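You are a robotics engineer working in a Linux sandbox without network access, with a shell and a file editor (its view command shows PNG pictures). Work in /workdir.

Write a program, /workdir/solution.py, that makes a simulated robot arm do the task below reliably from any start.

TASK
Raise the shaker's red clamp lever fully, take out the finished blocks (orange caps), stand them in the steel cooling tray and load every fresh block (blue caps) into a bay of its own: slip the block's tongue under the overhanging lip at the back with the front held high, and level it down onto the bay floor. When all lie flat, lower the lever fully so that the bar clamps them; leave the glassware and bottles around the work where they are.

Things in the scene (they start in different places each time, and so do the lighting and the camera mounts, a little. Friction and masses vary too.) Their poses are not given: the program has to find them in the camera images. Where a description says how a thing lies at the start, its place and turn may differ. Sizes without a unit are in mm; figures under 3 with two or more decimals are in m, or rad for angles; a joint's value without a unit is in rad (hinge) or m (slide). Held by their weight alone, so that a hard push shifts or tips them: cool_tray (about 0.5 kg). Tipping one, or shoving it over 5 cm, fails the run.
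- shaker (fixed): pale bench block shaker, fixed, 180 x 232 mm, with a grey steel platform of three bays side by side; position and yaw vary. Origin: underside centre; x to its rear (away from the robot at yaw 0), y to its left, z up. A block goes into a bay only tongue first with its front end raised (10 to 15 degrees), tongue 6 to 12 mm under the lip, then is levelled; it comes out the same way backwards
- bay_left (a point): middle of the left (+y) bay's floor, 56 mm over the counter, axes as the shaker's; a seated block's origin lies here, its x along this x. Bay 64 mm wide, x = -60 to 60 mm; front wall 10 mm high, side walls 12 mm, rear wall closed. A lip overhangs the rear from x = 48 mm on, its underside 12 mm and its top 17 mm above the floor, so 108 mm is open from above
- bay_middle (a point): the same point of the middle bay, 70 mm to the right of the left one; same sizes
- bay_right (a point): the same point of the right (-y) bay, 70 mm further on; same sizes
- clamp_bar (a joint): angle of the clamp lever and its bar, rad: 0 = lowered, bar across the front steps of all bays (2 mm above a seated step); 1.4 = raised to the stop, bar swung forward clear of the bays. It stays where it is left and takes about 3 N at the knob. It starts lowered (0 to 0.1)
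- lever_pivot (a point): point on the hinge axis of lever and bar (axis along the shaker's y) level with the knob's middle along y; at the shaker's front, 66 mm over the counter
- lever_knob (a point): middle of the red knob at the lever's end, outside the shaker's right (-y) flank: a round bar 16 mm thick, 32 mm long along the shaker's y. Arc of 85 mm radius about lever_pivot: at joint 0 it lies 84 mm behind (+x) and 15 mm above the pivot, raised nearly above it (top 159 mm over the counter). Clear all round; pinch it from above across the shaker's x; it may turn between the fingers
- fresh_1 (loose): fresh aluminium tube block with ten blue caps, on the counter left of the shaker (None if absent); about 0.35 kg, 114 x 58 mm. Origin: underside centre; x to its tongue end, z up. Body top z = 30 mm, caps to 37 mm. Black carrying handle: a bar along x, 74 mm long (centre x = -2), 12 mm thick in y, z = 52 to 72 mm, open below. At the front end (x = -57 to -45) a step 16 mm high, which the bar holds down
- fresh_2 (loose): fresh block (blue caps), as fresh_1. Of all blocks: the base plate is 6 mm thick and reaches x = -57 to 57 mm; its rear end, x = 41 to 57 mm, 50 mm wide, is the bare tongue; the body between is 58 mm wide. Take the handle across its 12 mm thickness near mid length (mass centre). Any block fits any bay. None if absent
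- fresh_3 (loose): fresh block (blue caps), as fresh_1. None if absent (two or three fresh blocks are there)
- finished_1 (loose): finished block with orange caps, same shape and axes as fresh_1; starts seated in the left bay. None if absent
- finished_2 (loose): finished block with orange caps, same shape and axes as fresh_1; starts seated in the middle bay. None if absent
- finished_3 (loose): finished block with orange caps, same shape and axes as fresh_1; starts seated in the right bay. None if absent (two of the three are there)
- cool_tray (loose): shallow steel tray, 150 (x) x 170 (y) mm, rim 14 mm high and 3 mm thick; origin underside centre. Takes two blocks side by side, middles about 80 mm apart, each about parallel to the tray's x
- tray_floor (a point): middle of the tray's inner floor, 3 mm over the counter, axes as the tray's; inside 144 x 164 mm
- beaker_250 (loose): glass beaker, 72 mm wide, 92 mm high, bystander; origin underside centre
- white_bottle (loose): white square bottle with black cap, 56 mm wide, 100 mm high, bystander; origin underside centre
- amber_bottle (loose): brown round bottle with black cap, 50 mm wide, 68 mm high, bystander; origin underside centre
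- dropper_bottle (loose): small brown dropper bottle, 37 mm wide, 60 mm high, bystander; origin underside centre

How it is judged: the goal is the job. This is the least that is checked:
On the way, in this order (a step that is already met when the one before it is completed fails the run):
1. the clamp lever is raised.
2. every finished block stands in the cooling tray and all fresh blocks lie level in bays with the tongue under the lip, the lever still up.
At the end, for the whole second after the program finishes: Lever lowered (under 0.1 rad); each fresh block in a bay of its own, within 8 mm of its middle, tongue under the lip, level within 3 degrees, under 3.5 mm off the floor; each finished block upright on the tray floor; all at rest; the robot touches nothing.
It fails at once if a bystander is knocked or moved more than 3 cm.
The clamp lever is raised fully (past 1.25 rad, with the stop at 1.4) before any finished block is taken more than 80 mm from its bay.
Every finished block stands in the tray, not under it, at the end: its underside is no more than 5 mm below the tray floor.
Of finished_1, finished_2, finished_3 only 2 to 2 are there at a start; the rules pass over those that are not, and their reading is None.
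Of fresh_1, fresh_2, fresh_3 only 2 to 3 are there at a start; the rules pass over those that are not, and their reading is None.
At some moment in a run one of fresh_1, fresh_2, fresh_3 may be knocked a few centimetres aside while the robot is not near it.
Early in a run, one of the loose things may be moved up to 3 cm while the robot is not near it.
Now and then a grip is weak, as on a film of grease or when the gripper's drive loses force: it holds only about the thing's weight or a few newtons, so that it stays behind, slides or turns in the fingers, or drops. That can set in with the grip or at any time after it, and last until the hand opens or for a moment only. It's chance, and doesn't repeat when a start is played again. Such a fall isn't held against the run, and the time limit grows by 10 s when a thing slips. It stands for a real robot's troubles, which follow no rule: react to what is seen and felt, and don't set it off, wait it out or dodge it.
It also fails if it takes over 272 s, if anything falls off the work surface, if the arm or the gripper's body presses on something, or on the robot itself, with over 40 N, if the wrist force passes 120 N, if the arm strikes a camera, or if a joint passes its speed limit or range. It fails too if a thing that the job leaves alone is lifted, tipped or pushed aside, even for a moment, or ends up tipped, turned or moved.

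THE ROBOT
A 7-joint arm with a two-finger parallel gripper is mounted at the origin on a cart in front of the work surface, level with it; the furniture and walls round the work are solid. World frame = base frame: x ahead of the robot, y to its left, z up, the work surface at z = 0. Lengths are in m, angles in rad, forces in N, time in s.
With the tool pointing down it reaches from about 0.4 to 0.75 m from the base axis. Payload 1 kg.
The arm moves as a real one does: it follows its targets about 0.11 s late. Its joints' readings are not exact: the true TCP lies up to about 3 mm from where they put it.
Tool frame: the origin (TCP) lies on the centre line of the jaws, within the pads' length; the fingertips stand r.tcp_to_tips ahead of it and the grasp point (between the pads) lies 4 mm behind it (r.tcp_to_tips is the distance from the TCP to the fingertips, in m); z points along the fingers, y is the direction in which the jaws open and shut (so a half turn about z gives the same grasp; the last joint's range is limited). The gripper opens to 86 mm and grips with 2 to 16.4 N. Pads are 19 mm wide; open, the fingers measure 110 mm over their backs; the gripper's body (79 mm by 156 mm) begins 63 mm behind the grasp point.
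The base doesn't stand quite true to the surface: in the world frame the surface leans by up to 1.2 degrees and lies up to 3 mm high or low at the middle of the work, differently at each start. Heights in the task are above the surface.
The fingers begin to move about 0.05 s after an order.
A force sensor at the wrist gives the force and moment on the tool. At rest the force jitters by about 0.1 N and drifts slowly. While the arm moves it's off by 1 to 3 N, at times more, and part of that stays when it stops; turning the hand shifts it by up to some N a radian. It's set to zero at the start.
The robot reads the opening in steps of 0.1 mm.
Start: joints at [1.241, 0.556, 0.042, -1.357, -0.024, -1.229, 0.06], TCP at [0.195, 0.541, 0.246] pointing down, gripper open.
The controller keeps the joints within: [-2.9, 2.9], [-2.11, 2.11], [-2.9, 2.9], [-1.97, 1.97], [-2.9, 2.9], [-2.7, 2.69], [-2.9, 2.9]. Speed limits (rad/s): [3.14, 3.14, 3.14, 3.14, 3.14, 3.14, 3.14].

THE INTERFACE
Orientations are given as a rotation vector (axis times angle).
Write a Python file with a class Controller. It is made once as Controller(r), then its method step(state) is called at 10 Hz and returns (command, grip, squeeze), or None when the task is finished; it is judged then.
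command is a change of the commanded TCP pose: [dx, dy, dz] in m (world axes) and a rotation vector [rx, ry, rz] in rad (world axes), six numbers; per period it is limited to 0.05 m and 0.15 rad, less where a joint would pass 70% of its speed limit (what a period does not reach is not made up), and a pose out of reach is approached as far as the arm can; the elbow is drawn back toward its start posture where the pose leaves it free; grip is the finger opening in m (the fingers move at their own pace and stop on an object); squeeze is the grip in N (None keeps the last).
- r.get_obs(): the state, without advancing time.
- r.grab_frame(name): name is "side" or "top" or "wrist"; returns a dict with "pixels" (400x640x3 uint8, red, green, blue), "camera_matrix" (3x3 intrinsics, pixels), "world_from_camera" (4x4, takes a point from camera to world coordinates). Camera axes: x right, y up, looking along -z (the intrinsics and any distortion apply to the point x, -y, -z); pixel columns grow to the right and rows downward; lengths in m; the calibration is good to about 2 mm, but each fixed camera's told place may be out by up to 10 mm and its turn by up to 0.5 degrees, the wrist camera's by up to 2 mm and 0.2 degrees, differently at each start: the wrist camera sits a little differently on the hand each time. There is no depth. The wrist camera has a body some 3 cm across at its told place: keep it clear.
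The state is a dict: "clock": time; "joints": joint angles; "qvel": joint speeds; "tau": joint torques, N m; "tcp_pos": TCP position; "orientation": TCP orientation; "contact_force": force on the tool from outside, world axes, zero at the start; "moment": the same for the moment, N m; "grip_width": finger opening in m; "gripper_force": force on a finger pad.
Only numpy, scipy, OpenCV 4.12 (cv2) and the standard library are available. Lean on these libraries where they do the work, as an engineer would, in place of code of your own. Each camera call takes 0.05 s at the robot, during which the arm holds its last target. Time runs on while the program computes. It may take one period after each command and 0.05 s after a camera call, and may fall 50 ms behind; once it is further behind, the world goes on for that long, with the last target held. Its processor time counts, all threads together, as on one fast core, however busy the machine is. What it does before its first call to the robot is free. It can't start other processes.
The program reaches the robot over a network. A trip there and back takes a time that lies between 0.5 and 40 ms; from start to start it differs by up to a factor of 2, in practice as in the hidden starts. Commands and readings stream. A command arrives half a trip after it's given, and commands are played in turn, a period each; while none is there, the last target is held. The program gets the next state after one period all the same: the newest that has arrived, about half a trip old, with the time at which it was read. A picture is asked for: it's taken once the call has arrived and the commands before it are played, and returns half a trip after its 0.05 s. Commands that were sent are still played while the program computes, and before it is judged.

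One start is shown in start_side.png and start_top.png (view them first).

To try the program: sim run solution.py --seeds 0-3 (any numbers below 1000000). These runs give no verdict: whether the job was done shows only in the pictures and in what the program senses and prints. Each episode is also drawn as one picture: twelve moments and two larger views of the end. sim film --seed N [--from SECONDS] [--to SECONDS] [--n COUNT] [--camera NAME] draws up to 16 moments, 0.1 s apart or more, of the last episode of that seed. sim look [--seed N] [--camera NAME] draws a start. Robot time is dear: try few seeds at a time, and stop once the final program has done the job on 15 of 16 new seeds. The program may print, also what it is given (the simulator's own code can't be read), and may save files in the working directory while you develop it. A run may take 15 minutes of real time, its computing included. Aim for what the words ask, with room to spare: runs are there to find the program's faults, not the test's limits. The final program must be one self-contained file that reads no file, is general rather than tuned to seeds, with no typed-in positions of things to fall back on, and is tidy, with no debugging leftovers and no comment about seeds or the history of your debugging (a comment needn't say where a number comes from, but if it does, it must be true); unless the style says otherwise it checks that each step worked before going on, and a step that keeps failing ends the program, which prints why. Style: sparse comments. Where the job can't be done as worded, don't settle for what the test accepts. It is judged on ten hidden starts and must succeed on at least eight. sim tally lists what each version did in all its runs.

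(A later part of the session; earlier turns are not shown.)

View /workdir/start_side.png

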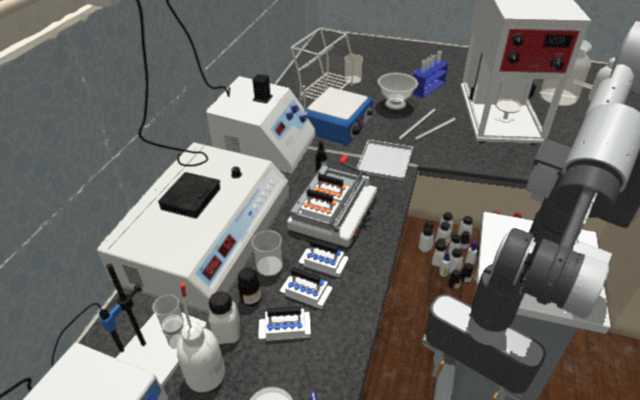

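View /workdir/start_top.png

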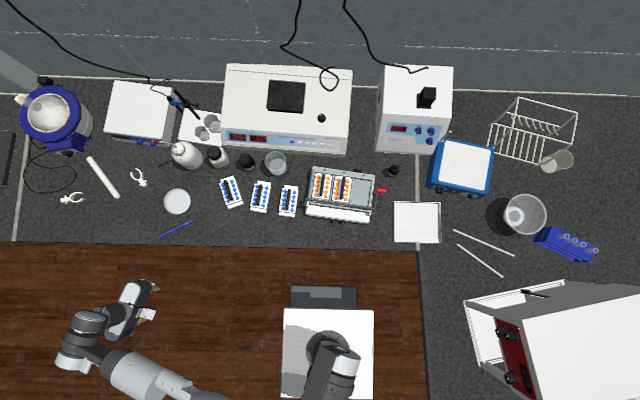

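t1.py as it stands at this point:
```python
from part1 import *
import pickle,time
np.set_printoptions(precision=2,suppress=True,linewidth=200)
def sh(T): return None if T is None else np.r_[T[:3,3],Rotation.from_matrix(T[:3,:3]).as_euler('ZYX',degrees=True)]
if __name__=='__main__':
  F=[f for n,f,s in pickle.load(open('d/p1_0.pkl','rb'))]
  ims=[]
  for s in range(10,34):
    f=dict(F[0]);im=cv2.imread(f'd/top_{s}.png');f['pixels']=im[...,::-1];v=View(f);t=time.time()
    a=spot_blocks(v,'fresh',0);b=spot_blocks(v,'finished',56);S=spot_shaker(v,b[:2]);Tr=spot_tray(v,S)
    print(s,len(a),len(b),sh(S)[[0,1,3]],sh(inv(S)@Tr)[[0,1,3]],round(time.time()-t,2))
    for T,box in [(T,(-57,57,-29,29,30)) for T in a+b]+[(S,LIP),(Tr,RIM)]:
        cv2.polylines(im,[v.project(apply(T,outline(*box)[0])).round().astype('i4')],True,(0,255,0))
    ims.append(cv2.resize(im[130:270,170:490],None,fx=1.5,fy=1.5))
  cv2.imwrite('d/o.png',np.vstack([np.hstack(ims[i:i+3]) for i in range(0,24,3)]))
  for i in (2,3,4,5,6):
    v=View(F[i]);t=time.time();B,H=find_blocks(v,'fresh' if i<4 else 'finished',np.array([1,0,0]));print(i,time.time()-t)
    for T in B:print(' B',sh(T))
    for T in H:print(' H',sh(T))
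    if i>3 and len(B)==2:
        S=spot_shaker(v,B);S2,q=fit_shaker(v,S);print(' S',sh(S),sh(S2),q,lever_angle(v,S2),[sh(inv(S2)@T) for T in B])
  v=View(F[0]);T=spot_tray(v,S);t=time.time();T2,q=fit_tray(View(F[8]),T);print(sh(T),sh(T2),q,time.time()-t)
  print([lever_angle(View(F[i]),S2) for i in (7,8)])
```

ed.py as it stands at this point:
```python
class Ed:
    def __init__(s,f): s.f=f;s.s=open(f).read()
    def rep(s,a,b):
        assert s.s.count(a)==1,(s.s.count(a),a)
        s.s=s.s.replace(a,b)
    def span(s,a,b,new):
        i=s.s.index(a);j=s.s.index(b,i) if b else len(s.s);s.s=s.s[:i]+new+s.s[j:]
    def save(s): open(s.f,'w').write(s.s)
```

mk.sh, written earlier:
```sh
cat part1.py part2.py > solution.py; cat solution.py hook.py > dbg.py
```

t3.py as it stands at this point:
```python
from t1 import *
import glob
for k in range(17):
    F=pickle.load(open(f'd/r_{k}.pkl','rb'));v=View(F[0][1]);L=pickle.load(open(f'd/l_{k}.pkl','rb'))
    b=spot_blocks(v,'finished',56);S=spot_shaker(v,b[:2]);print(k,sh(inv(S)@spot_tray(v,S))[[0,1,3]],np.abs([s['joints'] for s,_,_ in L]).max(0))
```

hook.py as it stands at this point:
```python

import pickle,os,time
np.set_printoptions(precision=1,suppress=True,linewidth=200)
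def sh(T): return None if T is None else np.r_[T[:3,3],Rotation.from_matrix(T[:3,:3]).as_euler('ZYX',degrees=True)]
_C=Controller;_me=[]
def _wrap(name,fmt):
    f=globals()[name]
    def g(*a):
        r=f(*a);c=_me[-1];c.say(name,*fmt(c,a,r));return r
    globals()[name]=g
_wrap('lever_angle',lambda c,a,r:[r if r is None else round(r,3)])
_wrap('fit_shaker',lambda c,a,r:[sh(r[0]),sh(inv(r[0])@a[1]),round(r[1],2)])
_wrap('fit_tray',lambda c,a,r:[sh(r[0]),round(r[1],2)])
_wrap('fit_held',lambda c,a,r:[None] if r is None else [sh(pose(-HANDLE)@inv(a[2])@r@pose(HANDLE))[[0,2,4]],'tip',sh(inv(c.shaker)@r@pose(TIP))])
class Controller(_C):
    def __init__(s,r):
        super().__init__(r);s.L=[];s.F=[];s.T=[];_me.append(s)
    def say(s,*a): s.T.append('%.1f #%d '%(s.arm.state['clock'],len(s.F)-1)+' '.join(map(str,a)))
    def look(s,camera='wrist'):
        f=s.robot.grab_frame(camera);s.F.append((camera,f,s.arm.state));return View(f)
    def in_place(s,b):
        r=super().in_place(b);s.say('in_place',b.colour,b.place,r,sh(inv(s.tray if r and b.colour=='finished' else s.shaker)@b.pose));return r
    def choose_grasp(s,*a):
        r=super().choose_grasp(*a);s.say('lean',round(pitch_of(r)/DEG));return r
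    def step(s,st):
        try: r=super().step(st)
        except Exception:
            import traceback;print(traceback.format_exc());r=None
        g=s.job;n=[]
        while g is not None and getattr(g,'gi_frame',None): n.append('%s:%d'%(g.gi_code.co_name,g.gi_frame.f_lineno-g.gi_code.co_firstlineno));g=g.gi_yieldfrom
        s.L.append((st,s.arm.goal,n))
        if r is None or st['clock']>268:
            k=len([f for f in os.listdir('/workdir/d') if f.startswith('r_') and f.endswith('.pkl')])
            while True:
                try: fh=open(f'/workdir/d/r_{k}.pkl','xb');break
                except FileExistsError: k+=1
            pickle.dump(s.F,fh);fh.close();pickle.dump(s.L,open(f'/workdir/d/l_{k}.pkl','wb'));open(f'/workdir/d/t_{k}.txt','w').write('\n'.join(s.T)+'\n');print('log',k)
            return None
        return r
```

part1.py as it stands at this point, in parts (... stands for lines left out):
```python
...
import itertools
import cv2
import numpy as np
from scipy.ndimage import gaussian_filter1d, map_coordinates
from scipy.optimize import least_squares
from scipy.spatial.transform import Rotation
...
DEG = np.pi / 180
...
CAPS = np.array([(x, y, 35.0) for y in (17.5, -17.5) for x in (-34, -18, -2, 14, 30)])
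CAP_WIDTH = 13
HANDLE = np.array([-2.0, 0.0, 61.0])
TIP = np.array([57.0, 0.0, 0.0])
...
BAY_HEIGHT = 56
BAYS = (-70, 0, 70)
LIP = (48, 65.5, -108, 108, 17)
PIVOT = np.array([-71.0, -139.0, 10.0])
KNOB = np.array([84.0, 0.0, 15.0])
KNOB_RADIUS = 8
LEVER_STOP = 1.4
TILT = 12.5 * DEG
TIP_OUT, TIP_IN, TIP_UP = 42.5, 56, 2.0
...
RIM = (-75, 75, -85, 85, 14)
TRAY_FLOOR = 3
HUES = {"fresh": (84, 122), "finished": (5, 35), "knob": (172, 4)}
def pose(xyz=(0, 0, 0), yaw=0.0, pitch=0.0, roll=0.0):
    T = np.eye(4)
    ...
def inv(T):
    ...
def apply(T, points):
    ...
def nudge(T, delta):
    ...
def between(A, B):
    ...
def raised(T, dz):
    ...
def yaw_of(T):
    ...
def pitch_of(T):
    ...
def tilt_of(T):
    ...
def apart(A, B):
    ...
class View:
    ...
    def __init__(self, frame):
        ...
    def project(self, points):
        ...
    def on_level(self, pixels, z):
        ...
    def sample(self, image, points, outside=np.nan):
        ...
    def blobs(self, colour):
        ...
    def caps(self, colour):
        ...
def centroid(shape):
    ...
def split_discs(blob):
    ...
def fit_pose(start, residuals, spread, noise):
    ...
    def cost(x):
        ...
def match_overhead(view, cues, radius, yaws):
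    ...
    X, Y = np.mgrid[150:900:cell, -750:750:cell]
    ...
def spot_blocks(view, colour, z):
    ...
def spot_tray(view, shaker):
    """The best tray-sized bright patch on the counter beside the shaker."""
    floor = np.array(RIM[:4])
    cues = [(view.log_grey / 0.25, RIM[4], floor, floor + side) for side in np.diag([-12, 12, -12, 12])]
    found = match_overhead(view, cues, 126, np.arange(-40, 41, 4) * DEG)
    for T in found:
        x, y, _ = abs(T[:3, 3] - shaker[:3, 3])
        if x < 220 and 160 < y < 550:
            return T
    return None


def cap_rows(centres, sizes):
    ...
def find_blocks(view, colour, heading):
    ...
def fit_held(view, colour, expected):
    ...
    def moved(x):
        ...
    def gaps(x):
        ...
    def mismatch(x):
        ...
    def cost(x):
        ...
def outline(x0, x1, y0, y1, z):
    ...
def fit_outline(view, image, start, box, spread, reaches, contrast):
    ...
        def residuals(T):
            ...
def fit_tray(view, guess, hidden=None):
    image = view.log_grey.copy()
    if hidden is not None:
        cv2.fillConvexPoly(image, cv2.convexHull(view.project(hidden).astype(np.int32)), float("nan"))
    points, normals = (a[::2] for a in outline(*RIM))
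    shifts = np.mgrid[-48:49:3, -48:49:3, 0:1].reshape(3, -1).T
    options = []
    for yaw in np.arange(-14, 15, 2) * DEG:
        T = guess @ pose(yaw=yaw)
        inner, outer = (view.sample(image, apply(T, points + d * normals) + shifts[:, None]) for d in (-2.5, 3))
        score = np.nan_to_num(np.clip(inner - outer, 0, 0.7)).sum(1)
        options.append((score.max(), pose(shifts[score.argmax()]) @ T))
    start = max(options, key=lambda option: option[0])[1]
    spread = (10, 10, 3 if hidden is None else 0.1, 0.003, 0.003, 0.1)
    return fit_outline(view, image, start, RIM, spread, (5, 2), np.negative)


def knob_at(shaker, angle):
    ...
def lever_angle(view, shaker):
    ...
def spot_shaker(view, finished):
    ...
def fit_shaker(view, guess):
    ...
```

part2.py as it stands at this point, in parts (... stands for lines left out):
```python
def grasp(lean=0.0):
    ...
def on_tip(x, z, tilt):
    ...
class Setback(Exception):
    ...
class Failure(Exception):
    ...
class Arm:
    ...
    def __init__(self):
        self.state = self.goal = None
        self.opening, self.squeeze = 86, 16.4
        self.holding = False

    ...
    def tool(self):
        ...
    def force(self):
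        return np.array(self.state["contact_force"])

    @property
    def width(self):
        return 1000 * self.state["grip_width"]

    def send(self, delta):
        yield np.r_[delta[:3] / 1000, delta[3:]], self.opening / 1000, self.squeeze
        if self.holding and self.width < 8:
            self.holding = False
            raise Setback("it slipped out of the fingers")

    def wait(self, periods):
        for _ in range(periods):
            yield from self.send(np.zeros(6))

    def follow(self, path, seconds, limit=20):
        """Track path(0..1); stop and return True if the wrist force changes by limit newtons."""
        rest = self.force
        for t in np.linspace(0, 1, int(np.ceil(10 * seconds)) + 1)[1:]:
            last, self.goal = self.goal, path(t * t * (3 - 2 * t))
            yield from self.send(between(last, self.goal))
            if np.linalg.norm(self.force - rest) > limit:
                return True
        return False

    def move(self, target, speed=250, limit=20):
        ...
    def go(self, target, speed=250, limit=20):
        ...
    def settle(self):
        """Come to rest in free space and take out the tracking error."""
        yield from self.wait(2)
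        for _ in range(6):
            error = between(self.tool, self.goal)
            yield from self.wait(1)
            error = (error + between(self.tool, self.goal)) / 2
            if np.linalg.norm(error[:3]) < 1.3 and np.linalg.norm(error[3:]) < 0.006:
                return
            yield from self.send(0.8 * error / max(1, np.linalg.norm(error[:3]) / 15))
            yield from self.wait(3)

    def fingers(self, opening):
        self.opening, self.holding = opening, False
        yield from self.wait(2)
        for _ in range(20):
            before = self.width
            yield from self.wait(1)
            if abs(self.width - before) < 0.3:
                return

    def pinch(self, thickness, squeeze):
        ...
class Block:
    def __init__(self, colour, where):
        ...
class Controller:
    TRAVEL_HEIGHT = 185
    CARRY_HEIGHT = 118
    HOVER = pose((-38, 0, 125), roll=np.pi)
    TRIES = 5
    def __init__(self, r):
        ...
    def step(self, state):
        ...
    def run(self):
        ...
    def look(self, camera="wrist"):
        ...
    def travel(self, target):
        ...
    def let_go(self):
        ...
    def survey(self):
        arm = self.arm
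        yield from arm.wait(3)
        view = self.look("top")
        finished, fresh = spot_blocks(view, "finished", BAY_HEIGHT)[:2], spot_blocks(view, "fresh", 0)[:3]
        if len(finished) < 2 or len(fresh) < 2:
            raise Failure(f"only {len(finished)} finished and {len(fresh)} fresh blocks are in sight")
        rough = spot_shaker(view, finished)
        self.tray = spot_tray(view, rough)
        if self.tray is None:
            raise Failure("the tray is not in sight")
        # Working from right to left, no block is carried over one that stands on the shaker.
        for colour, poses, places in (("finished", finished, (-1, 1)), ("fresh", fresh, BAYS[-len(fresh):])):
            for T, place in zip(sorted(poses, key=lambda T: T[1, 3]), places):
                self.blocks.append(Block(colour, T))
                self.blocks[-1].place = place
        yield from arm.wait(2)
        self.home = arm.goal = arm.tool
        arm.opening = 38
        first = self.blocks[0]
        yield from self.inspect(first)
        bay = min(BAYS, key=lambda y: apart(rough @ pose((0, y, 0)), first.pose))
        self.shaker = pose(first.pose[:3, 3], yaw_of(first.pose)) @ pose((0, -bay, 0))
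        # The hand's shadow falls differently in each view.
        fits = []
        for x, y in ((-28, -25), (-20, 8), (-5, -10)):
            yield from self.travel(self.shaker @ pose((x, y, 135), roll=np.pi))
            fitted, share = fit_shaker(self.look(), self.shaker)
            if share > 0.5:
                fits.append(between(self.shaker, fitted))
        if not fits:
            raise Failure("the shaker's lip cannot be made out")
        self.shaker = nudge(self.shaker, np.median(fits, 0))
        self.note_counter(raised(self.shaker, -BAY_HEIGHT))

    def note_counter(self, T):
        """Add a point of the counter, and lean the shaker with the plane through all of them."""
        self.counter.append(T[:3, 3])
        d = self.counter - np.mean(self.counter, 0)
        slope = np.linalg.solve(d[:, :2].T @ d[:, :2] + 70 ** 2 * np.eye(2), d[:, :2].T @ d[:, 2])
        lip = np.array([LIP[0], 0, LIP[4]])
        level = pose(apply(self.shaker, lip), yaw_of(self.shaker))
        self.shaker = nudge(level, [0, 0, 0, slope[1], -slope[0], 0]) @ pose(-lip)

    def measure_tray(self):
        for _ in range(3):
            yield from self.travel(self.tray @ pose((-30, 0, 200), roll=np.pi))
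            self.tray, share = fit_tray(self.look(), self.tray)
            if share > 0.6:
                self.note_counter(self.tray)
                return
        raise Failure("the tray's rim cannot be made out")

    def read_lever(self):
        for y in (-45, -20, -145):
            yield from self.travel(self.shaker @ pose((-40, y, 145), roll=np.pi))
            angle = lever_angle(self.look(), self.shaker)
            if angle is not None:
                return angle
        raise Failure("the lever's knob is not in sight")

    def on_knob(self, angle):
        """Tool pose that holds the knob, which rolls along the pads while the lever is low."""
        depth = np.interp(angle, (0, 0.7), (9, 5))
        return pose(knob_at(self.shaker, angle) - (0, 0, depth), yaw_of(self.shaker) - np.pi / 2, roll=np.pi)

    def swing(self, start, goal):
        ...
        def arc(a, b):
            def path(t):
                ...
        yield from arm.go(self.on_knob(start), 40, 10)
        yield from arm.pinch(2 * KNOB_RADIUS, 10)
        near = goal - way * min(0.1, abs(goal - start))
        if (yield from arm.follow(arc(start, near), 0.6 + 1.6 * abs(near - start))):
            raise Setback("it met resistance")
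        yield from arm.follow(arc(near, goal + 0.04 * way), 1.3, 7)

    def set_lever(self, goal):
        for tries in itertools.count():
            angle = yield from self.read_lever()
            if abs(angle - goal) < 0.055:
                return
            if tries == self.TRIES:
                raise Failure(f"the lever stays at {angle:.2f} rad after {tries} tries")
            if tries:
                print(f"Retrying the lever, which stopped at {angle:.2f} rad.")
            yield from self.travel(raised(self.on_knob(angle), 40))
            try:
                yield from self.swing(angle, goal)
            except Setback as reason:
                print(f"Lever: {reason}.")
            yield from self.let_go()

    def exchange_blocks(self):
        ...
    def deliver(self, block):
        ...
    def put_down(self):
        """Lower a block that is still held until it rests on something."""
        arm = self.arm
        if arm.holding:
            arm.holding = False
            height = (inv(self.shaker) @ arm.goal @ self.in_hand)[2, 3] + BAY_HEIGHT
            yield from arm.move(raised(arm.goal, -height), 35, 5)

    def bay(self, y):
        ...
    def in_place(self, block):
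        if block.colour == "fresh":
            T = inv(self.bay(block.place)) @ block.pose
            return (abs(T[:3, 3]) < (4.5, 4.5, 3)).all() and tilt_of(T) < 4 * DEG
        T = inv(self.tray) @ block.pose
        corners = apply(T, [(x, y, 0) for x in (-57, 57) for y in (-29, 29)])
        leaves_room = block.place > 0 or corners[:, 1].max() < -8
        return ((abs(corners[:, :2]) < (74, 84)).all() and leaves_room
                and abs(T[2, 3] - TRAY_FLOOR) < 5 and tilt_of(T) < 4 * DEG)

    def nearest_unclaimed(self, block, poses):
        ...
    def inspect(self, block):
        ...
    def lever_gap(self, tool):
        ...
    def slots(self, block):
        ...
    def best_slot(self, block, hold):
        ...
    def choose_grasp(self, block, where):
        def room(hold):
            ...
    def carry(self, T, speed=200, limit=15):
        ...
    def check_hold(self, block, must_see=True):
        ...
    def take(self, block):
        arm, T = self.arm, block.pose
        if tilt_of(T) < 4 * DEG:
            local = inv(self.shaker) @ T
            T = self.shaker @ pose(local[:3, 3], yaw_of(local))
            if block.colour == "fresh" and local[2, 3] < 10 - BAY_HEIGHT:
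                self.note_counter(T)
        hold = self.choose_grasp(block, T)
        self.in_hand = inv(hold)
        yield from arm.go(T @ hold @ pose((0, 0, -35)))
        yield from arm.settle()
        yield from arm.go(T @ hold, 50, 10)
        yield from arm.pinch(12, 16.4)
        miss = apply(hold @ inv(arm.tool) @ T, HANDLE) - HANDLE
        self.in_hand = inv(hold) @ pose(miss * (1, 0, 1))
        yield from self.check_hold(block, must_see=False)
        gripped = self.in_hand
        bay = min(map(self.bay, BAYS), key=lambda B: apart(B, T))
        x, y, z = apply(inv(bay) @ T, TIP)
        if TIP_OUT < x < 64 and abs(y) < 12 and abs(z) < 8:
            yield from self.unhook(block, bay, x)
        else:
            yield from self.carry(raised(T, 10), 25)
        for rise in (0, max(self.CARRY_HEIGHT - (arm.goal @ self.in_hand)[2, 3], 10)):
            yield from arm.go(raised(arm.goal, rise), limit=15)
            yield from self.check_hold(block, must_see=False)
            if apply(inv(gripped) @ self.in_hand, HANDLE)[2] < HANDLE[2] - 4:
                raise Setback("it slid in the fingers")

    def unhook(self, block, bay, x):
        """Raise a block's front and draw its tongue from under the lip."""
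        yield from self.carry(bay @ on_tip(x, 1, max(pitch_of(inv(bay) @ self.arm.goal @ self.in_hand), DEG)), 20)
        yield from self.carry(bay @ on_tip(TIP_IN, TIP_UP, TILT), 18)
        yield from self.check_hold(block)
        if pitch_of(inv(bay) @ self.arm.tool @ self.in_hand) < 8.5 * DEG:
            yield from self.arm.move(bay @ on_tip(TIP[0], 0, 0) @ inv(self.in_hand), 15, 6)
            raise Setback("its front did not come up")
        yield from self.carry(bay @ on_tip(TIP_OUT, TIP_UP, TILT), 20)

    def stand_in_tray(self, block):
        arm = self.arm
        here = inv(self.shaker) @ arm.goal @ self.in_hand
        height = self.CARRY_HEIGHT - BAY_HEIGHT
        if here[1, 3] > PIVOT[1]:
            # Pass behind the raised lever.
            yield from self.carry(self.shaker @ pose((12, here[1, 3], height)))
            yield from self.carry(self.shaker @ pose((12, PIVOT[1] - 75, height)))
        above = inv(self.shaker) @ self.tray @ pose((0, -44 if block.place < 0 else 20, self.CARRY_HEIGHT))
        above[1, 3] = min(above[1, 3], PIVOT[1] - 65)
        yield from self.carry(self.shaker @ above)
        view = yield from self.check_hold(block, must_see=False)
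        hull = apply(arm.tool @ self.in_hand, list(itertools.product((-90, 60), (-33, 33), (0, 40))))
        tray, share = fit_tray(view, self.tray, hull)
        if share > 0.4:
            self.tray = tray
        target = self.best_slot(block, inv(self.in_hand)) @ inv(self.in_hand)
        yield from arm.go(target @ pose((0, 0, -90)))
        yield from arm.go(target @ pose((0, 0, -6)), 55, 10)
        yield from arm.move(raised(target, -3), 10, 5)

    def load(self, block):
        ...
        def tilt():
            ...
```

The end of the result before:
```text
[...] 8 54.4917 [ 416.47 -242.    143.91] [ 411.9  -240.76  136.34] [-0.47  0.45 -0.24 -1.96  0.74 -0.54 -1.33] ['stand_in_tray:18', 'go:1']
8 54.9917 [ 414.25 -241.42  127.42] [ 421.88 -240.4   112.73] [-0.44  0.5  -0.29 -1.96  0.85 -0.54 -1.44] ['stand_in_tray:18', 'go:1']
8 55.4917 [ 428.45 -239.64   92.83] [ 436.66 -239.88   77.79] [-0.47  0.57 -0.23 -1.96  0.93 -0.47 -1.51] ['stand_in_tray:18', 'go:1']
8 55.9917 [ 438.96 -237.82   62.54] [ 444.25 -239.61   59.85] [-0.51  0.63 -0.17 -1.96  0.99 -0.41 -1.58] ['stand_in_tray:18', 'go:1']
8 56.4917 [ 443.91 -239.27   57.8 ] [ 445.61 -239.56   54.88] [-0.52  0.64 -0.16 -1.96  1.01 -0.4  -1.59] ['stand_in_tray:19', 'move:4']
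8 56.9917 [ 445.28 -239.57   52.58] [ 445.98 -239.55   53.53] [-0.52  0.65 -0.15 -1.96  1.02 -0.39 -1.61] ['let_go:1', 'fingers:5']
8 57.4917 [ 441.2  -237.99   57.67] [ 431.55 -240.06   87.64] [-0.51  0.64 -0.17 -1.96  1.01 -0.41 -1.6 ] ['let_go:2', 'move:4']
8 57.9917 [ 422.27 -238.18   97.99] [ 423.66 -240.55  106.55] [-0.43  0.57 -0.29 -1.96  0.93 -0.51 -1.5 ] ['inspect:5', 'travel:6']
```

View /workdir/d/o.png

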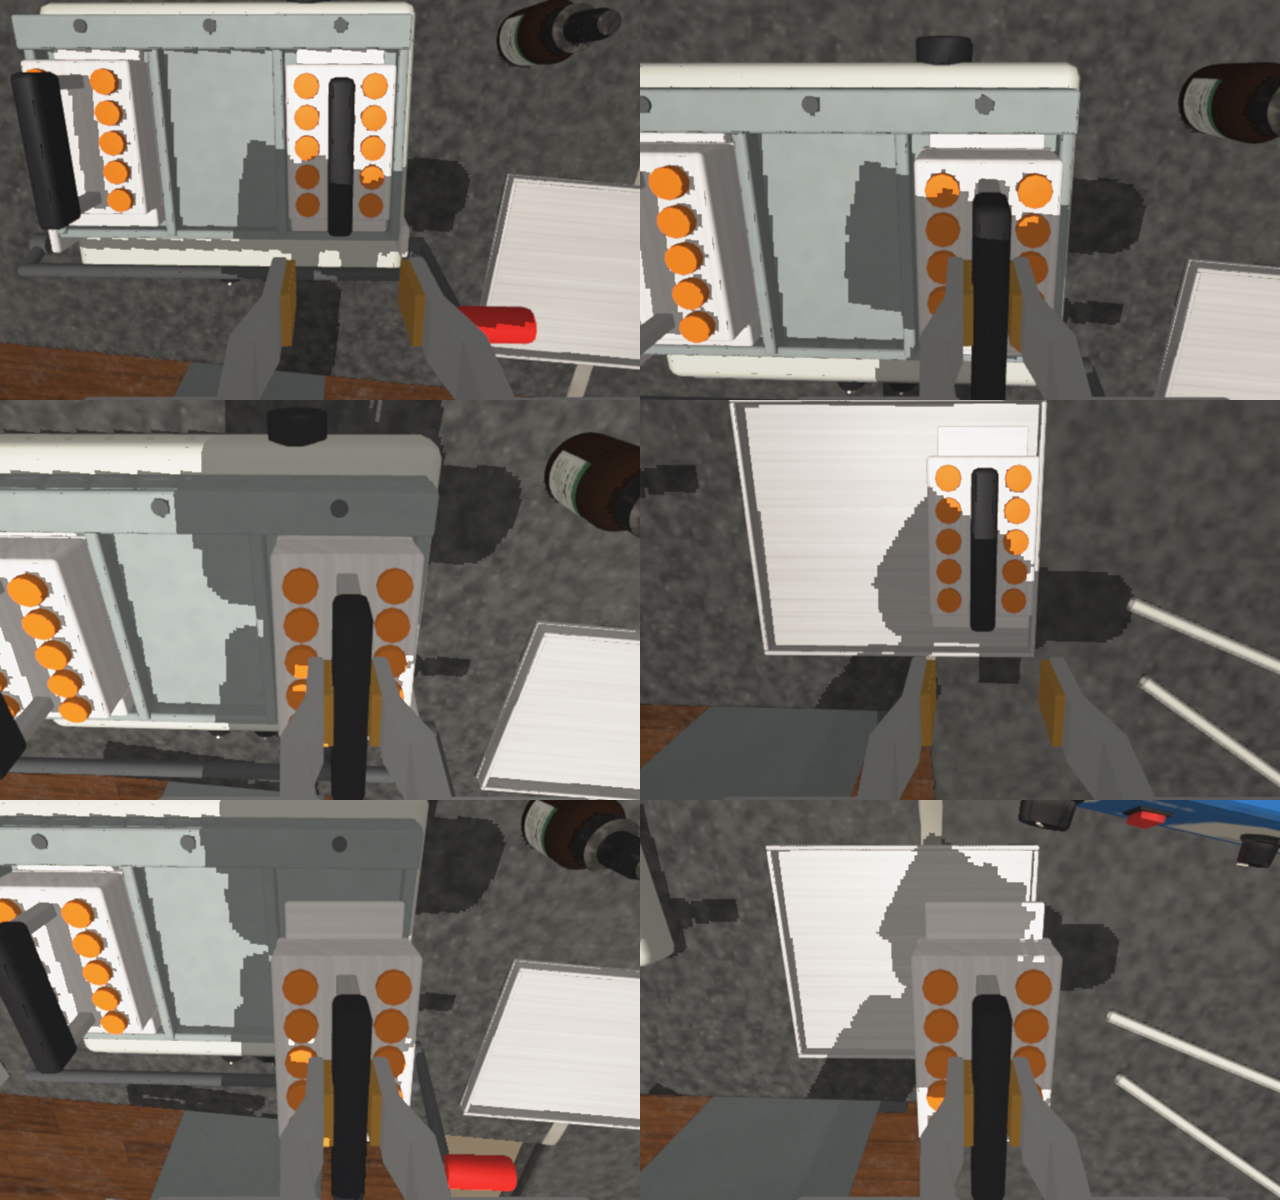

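```bash
cd /workdir; cat > a6.py <<'E'
from t1 import *
import re
for k in [5,6,7,8,9,10,11,12,14,16,17,18,19,20]:
    F=[f for n,f,s in pickle.load(open(f'd/r_{k}.pkl','rb'))];t=open(f'd/t_{k}.txt').read()
    def P(n):
        a=np.array(re.search(n+r' \[(.*?)\]',t).group(1).split(),float);return pose(a[:3],a[3]*DEG)
    Tr=P('#7 fit_tray');S=P('#3 fit_shaker');v=View(F[7])
    T2,q=fit_outline(v,v.log_grey,Tr,RIM,(10,10,10,.02,.02,.1),(6,3,2),np.negative)
    b=[find_blocks(View(F[int(i)]),'finished',np.array([1,0,0]))[0] for i in re.findall(r'#(\d+) in_place finished',t)[:6]]
    b=[min(x,key=lambda T:apart(T,View(F[int(i)]).pose)) for x,i in zip(b,re.findall(r'#(\d+) in_place finished',t))]
    print(k,len(F[7]),F[7]['camera_matrix'][[0,0,1],[0,2,2]],'tray',Tr[2,3],sh(T2)[[2,4,5]],round(q,2),'S',S[2,3],'blocks',np.array([T[2,3]-(3 if T[2,3]<30 else 0) for T in b]),'roll',np.array([sh(T)[5] for T in b]).mean().round(2),'pitch',np.array([sh(T)[4] for T in b]).mean().round(2))
    if k==17:
        im=cv2.resize(v.rgb[...,::-1],None,fx=2.5,fy=2.5,interpolation=cv2.INTER_CUBIC)
        for p in v.project(apply(Tr,outline(*RIM)[0])): cv2.circle(im,tuple(((p+.5)*2.5).astype(int)),1,(0,0,255),-1)
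        v=View(F[3]);im2=cv2.resize(v.rgb[:160,:,::-1],None,fx=2.5,fy=2.5,interpolation=cv2.INTER_CUBIC)
        for p in v.project(apply(S,outline(*LIP)[0])): cv2.circle(im2,tuple(((p+.5)*2.5).astype(int)),1,(0,0,255),-1)
        cv2.imwrite('d/o.png',np.vstack([im[:700],im2]))
E
python3 a6.py
```

View /workdir/d/o.png

```text
5 3 [432.65 322.57 197.4 ] tray -5.6 [-5.32 -1.04  0.06] 1.0 S 54.9 blocks [54.08 -5.16 54.38 -4.83] roll 0.01 pitch -1.39
6 3 [432.65 322.57 197.4 ] tray 2.4 [ 2.21  0.94 -0.1 ] 1.0 S 55.4 blocks [57.07  2.2  57.07  2.91] roll -0.2 pitch 0.69
7 3 [432.65 322.57 197.4 ] tray -5.3 [-5.13 -0.47  0.16] 1.0 S 54.6 blocks [54.2  -5.56 55.31 -4.57] roll 0.98 pitch -0.5
8 3 [432.65 322.57 197.4 ] tray -0.4 [-0.44 -0.37 -0.78] 1.0 S 54.0 blocks [54.91 -0.49 54.12 -1.06] roll -1.0 pitch -0.77
9 3 [432.65 322.57 197.4 ] tray 5.7 [ 5.89 -0.4  -1.1 ] 1.0 S 59.4 blocks [60.48  6.6  59.6   5.72] roll -1.28 pitch -0.72
10 3 [432.65 322.57 197.4 ] tray -5.8 [-5.79  0.09  0.56] 1.0 S 53.9 blocks [55.17 -5.53 56.35 -4.1 ] roll 0.48 pitch -0.46
11 3 [432.65 322.57 197.4 ] tray 0.8 [ 1.   -1.02 -0.81] 1.0 S 56.5 blocks [56.13  1.25 55.59  0.88] roll -1.2 pitch -1.26
12 3 [432.65 322.57 197.4 ] tray 6.1 [ 6.1  -0.45 -0.85] 0.96 S 60.3 blocks [60.97  7.41 60.04  6.47  7.16  6.39] roll -0.73 pitch -1.13
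14 3 [432.65 322.57 197.4 ] tray 4.8 [ 4.8   0.74 -0.32] 0.91 S 56.2 blocks [57.48] roll -0.65 pitch 0.43
16 3 [432.65 322.57 197.4 ] tray -1.0 [-0.94 -0.08 -0.01] 1.0 S 58.1 blocks [59.4  58.69  5.87 -0.31 59.89  0.89] roll -2.23 pitch -0.42
17 3 [432.65 322.57 197.4 ] tray 0.6 [10.32  0.06 -1.33] 1.0 S 61.3 blocks [63.18 62.63 62.46 63.03 63.21 11.61] roll -1.63 pitch -0.62
18 3 [432.65 322.57 197.4 ] tray 3.3 [ 3.11  0.5  -0.48] 1.0 S 57.2 blocks [58.75  3.19 58.82  3.55  3.56  3.64] roll -0.66 pitch 0.02
19 3 [432.65 322.57 197.4 ] tray 5.3 [ 5.36 -0.47 -0.86] 1.0 S 60.6 blocks [61.02  6.45 60.58  5.98  6.15  6.07] roll -0.92 pitch -1.04
20 3 [432.65 322.57 197.4 ] tray 6.2 [ 6.16 -0.2  -1.23] 1.0 S 58.0 blocks [59.85  7.35 58.98  5.85  6.85  5.73] roll -0.9 pitch -0.79
```

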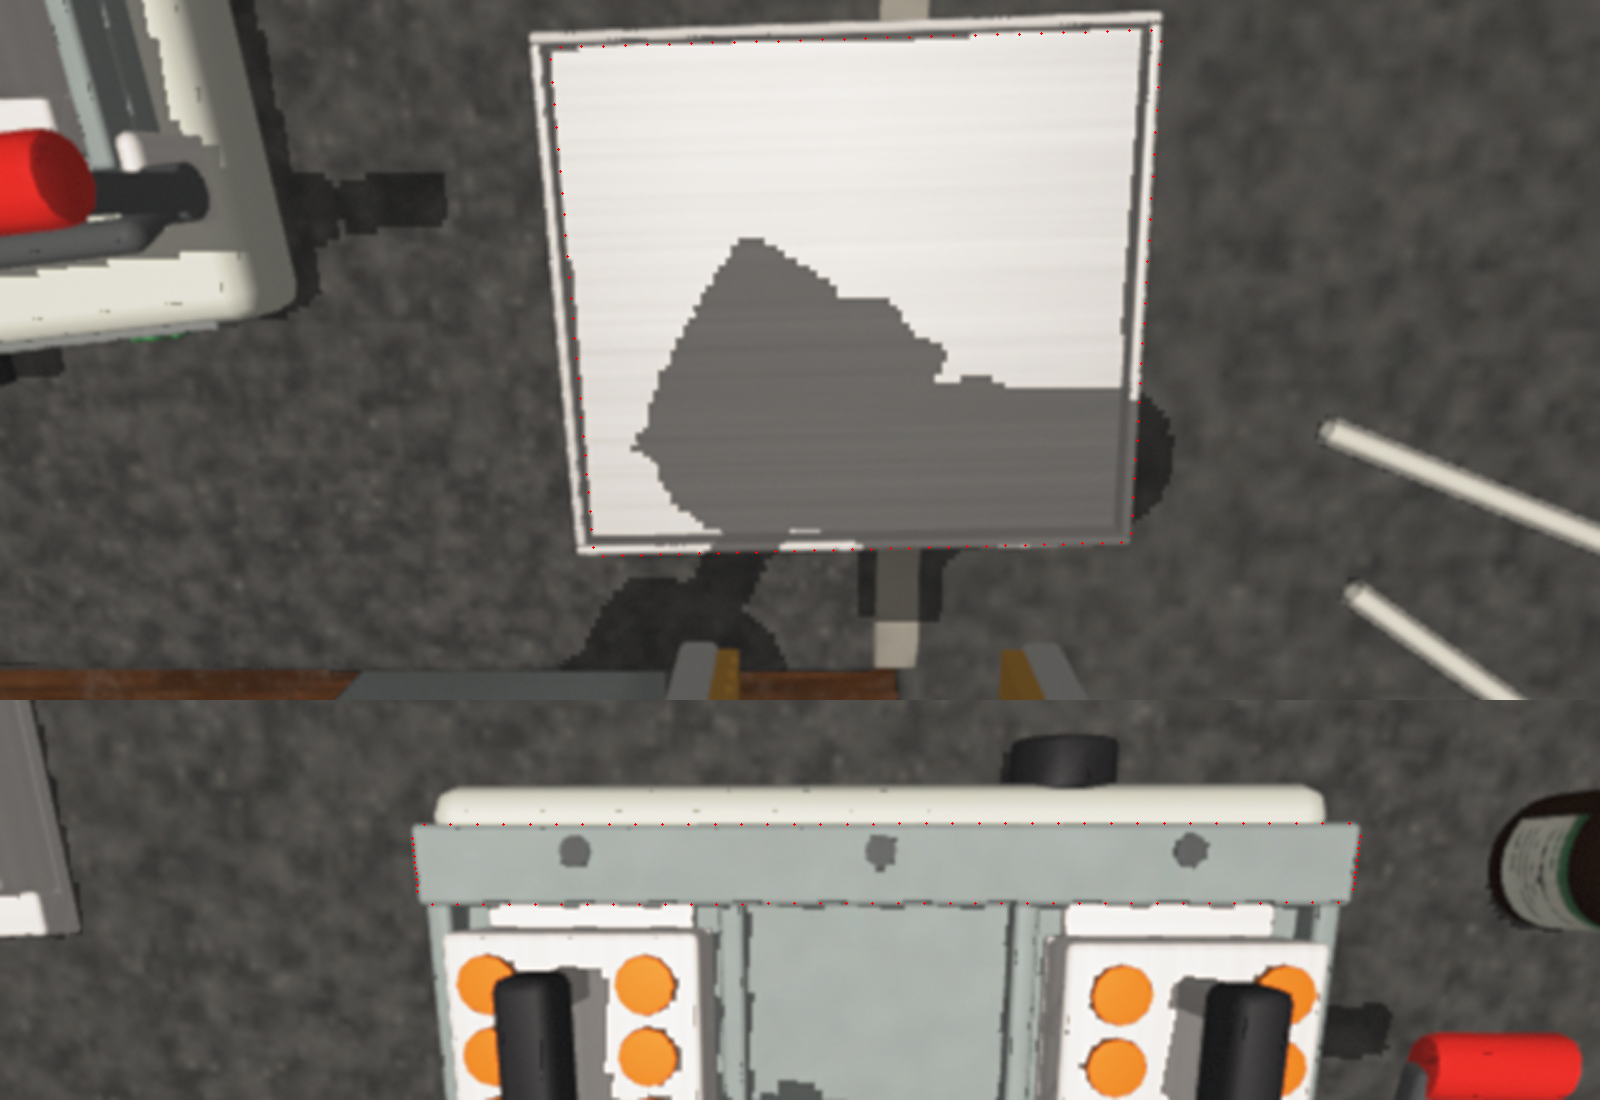

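```bash
cd /workdir; python3 - <<'E'
from ed import Ed
e=Ed('part1.py')
e.rep('''    image = view.log_grey.copy()
''','''    # Closing fills in the rim's dark inner wall, which leaves only the outer edge.
    image = cv2.morphologyEx(view.log_grey, cv2.MORPH_CLOSE, np.ones((7, 7)))
''')
e.rep('''    spread = (10, 10, 3 if hidden is None else 0.1, 0.003, 0.003, 0.1)
    return fit_outline(view, image, start, RIM, spread, (5, 2), np.negative)''','''    spread = (10, 10, 10, 0.02, 0.02, 0.1) if hidden is None else (10, 10, 0.01, 1e-4, 1e-4, 0.1)
    return fit_outline(view, image, start, RIM, spread, (9, 6, 2), np.negative)''')
e.rep('''160 < y < 550:
            return T''','''160 < y < 550:
            return T''')
e.save()
e=Ed('part2.py')
e.span("    def follow","    def go(",'''    def follow(self, path, seconds, limit=20, until=None):
        """Track path(0..1); stop and return True if until() holds or the force changes by limit."""
        rest = self.force
        for t in np.linspace(0, 1, int(np.ceil(10 * seconds)) + 1)[1:]:
            if np.linalg.norm(self.force - rest) > limit or (until and until()):
                return True
            last, self.goal = self.goal, path(t * t * (3 - 2 * t))
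            yield from self.send(between(last, self.goal))
        return False

    def move(self, target, speed=250, limit=20, until=None):
        start, delta = self.goal, between(self.goal, target)
        distance, turn = np.linalg.norm(delta[:3]), np.linalg.norm(delta[3:])
        seconds = max(distance / speed, np.sqrt(distance / 140), turn / 0.9, np.sqrt(turn / 0.6), 0.1)
        return (yield from self.follow(lambda t: nudge(start, t * delta), seconds, limit, until))

''')
e.rep('''        yield from self.wait(2)
        yield from self.fingers(0)''','''        yield from self.wait(2)
        self.unloaded = self.force
        yield from self.fingers(0)''')
e.rep("self.state = self.goal = None","self.state = self.goal = self.unloaded = None")
e.rep('''    def send(self''','''    def pressing_down(self):
        return (self.force - self.unloaded)[2] > 3

    def send(self''')
e.rep("raised(arm.goal, -height), 35, 5)","raised(arm.goal, -height), 35, 8, arm.pressing_down)")
e.rep("raised(target, -3), 10, 5)","raised(target, -3), 10, 8, arm.pressing_down)")
e.span("    def on_knob","    def set_lever",'''    def on_knob(self, angle, depth=9):
        return pose(knob_at(self.shaker, angle) - (0, 0, depth), yaw_of(self.shaker) - np.pi / 2, roll=np.pi)

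    def swing(self, start, goal):
        """Turn the lever to just short of a stop, then feel for the stop."""
        arm, way = self.arm, np.sign(goal - start)
        onward = (knob_at(self.shaker, goal + 0.01 * way) - knob_at(self.shaker, goal))
        onward /= np.linalg.norm(onward)

        def arc(a, b):
            def path(t):
                # The knob rolls towards the fingertips, and the arm gives sideways under its drag.
                angle = a + t * (b - a)
                lead = -5 * way * np.sin(angle) * min(1, 10 * abs(angle - start))
                return pose(lead * self.shaker[:3, 0]) @ self.on_knob(angle, 9 - 4 * abs(angle - start))
            return path

        yield from arm.go(self.on_knob(start), 40, 10)
        yield from arm.pinch(2 * KNOB_RADIUS, 10)
        near = goal - way * min(0.12, abs(goal - start))
        if (yield from arm.follow(arc(start, near), 0.6 + 1.6 * abs(near - start), 25)):
            raise Setback("it met resistance")
        yield from arm.follow(arc(near, goal + 0.13 * way), 2, until=lambda: (arm.unloaded - arm.force) @ onward > 9)

''')
e.span("    def note_counter","    def measure_tray",'''    def note_counter(self, T):
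        """Add a point of the counter; lean the shaker by all these points and the tray's slope."""
        self.counter.append(T[:3, 3])
        d = self.counter - np.mean(self.counter, 0)
        d = np.r_[d, 100 * self.tray[:3, :2].T]
        slope = np.linalg.lstsq(d[:, :2], d[:, 2], rcond=None)[0]
        lip = np.array([LIP[0], 0, LIP[4]])
        level = pose(apply(self.shaker, lip), yaw_of(self.shaker))
        self.shaker = nudge(level, [0, 0, 0, slope[1], -slope[0], 0]) @ pose(-lip)

''')
e.rep('''        self.note_counter(raised(self.shaker, -BAY_HEIGHT))
''','''        self.tray[2, 3] = self.shaker[2, 3] - BAY_HEIGHT
        self.note_counter(raised(self.shaker, -BAY_HEIGHT))
''')
e.rep('''                self.note_counter(T)
''','''                self.note_counter(T)
            elif abs(local[2, 3]) < 4:
                self.shaker = raised(self.shaker, local[2, 3] / 2)
''')
e.rep("self.unhook(block, bay, x)","self.unhook(block, bay)")
e.span("    def unhook","    def stand_in_tray",'''    def unhook(self, block, bay):
        """Raise a block's front and draw its tongue from under the lip."""
        arm = self.arm
        seated = arm.goal @ self.in_hand
        floor = apply(inv(bay) @ seated, TIP)[2]
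        yield from self.carry(raised(seated, 1.5), 10)
        yield from self.carry(bay @ on_tip(TIP_IN, floor + 1.5, TILT), 16)
        yield from self.check_hold(block)
        if pitch_of(inv(bay) @ arm.tool @ self.in_hand) < 7.5 * DEG:
            yield from arm.move(seated @ inv(self.in_hand), 15, 8, arm.pressing_down)
            raise Setback("its front did not come up")
        yield from self.carry(bay @ on_tip(TIP_OUT, floor + TIP_UP, TILT), 20)

''')
e.rep("onward = (knob_at(self.shaker, goal + 0.01 * way) - knob_at(self.shaker, goal))","onward = knob_at(self.shaker, goal + 0.01 * way) - knob_at(self.shaker, goal)")
e.rep("(abs(T[:3, 3]) < (4.5, 4.5, 3)).all() and tilt_of(T) < 4 * DEG","(abs(T[:3, 3]) < (4.5, 5, 3.2)).all() and tilt_of(T) < 3 * DEG")
e.save()
E
sh mk.sh; cat > a7.py <<'E'
from t1 import *
import re
X=[]
for k in [1,2,3,4,5,6,7,8,9,10,11,12,14,16,17,18,19,20]:
    F=[f for n,f,s in pickle.load(open(f'd/r_{k}.pkl','rb'))];t=open(f'd/t_{k}.txt').read()
    a=np.array(re.search(r'#7 fit_tray \[(.*?)\]',t).group(1).split(),float);v=View(F[7])
    print(k,*[(sh(T),round(float(q),2)) for T,q in (fit_tray(v,pose(a[:3]+d,a[3]*DEG+.05)) for d in ((20,-25,-9),(-25,20,9)))])
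    for s,g,n in pickle.load(open(f'd/l_{k}.pkl','rb'))[::10]: X.append(np.r_[s['tcp_pos'],Rotation.from_rotvec(s['orientation']).as_matrix()[:,2],s['joints']])
X=np.array(X);np.set_printoptions(precision=3)
def d(p): return np.linalg.norm(X[:,:3]-p[0]*X[:,3:6]-[0,0,p[1]],axis=1)
r=least_squares(lambda p:d(p)-np.polyval(p[2:],X[:,9]+1.97),[.28,.35,0,.3,.45],loss='soft_l1',f_scale=.002);print(r.x,np.abs(r.fun).mean(),np.abs(r.fun).max(),d(r.x).min())
E
python3 a7.py
```

```text
1 (array([ 490.07, -258.21,    1.73,    2.14,   -0.7 ,   -0.08]), 1.0) (array([ 490.07, -258.21,    1.76,    2.14,   -0.72,   -0.1 ]), 1.0)
2 (array([ 470.55, -294.16,   -5.84,   -3.68,   -0.52,    0.75]), 1.0) (array([ 470.55, -294.16,   -5.83,   -3.68,   -0.52,    0.74]), 1.0)
3 (array([ 473.82, -295.92,    4.7 ,   -4.98,    1.01,   -0.73]), 1.0) (array([ 473.83, -295.92,    4.71,   -4.97,    1.01,   -0.74]), 1.0)
4 (array([ 454.62, -269.  ,   -1.17,    2.92,   -0.37,   -0.76]), 1.0) (array([ 454.62, -269.  ,   -1.15,    2.92,   -0.38,   -0.76]), 1.0)
5 (array([ 452.34, -303.55,   -5.56,    2.34,   -0.99,   -0.14]), 1.0) (array([ 452.35, -303.55,   -5.55,    2.34,   -0.98,   -0.16]), 1.0)
6 (array([ 475.25, -254.26,    2.27,    6.32,    0.97,   -0.21]), 1.0) (array([ 475.25, -254.26,    2.28,    6.33,    0.98,   -0.21]), 1.0)
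7 (array([ 493.35, -333.29,   -5.62,   -0.79,   -0.21,    0.14]), 1.0) (array([ 493.35, -333.29,   -5.61,   -0.79,   -0.22,    0.15]), 1.0)
8 (array([ 454.61, -269.04,   -1.19,    2.94,   -0.4 ,   -0.82]), 1.0) (array([ 454.6 , -269.03,   -1.17,    2.94,   -0.42,   -0.82]), 1.0)
9 (array([ 475.04, -310.33,    5.71,    3.34,   -0.65,   -0.97]), 1.0) (array([ 475.04, -310.32,    5.74,    3.35,   -0.69,   -1.01]), 1.0)
10 (array([ 503.35, -266.08,   -5.95,   -2.8 ,    0.09,    0.53]), 1.0) (array([ 503.35, -266.08,   -5.91,   -2.8 ,    0.09,    0.56]), 1.0)
11 (array([ 449.07, -267.75,    0.58,   -4.79,   -0.84,   -0.8 ]), 1.0) (array([ 449.07, -267.75,    0.61,   -4.79,   -0.88,   -0.81]), 1.0)
12 (array([ 488.77, -360.81,    5.92,    3.8 ,   -0.6 ,   -1.  ]), 0.96) (array([ 488.77, -360.82,    5.91,    3.79,   -0.58,   -0.99]), 0.96)
14 (array([ 469.37, -311.57,    4.65,   -2.74,    0.74,   -0.49]), 0.77) (array([ 469.38, -311.58,    4.67,   -2.74,    0.73,   -0.48]), 0.77)
16 (array([ 494.6 , -311.73,   -1.01,   -4.51,   -0.09,   -0.01]), 1.0) (array([ 494.6 , -311.74,   -1.01,   -4.51,   -0.11,   -0.02]), 1.0)
17 (array([ 486.49, -305.76,   10.18,    1.41,   -0.11,   -1.43]), 1.0) (array([ 486.48, -305.76,   10.19,    1.41,   -0.12,   -1.44]), 1.0)
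18 (array([ 465.51, -333.62,    2.38,    6.85,    0.35,   -0.43]), 1.0) (array([ 465.52, -333.62,    2.38,    6.85,    0.35,   -0.41]), 1.0)
19 (array([ 474.93, -313.92,    5.24,   -1.7 ,   -0.59,   -0.82]), 1.0) (array([ 474.92, -313.93,    5.24,   -1.71,   -0.58,   -0.77]), 1.0)
20 (array([ 449.19, -332.8 ,    5.96,   -3.43,   -0.38,   -0.95]), 1.0) (array([ 449.2 , -332.81,    5.96,   -3.43,   -0.39,   -0.91]), 1.0)
[ 0.295  0.27  -0.081  0.361  0.444] 0.004653489709459682 0.05806249809330727 0.3948042485622632
```

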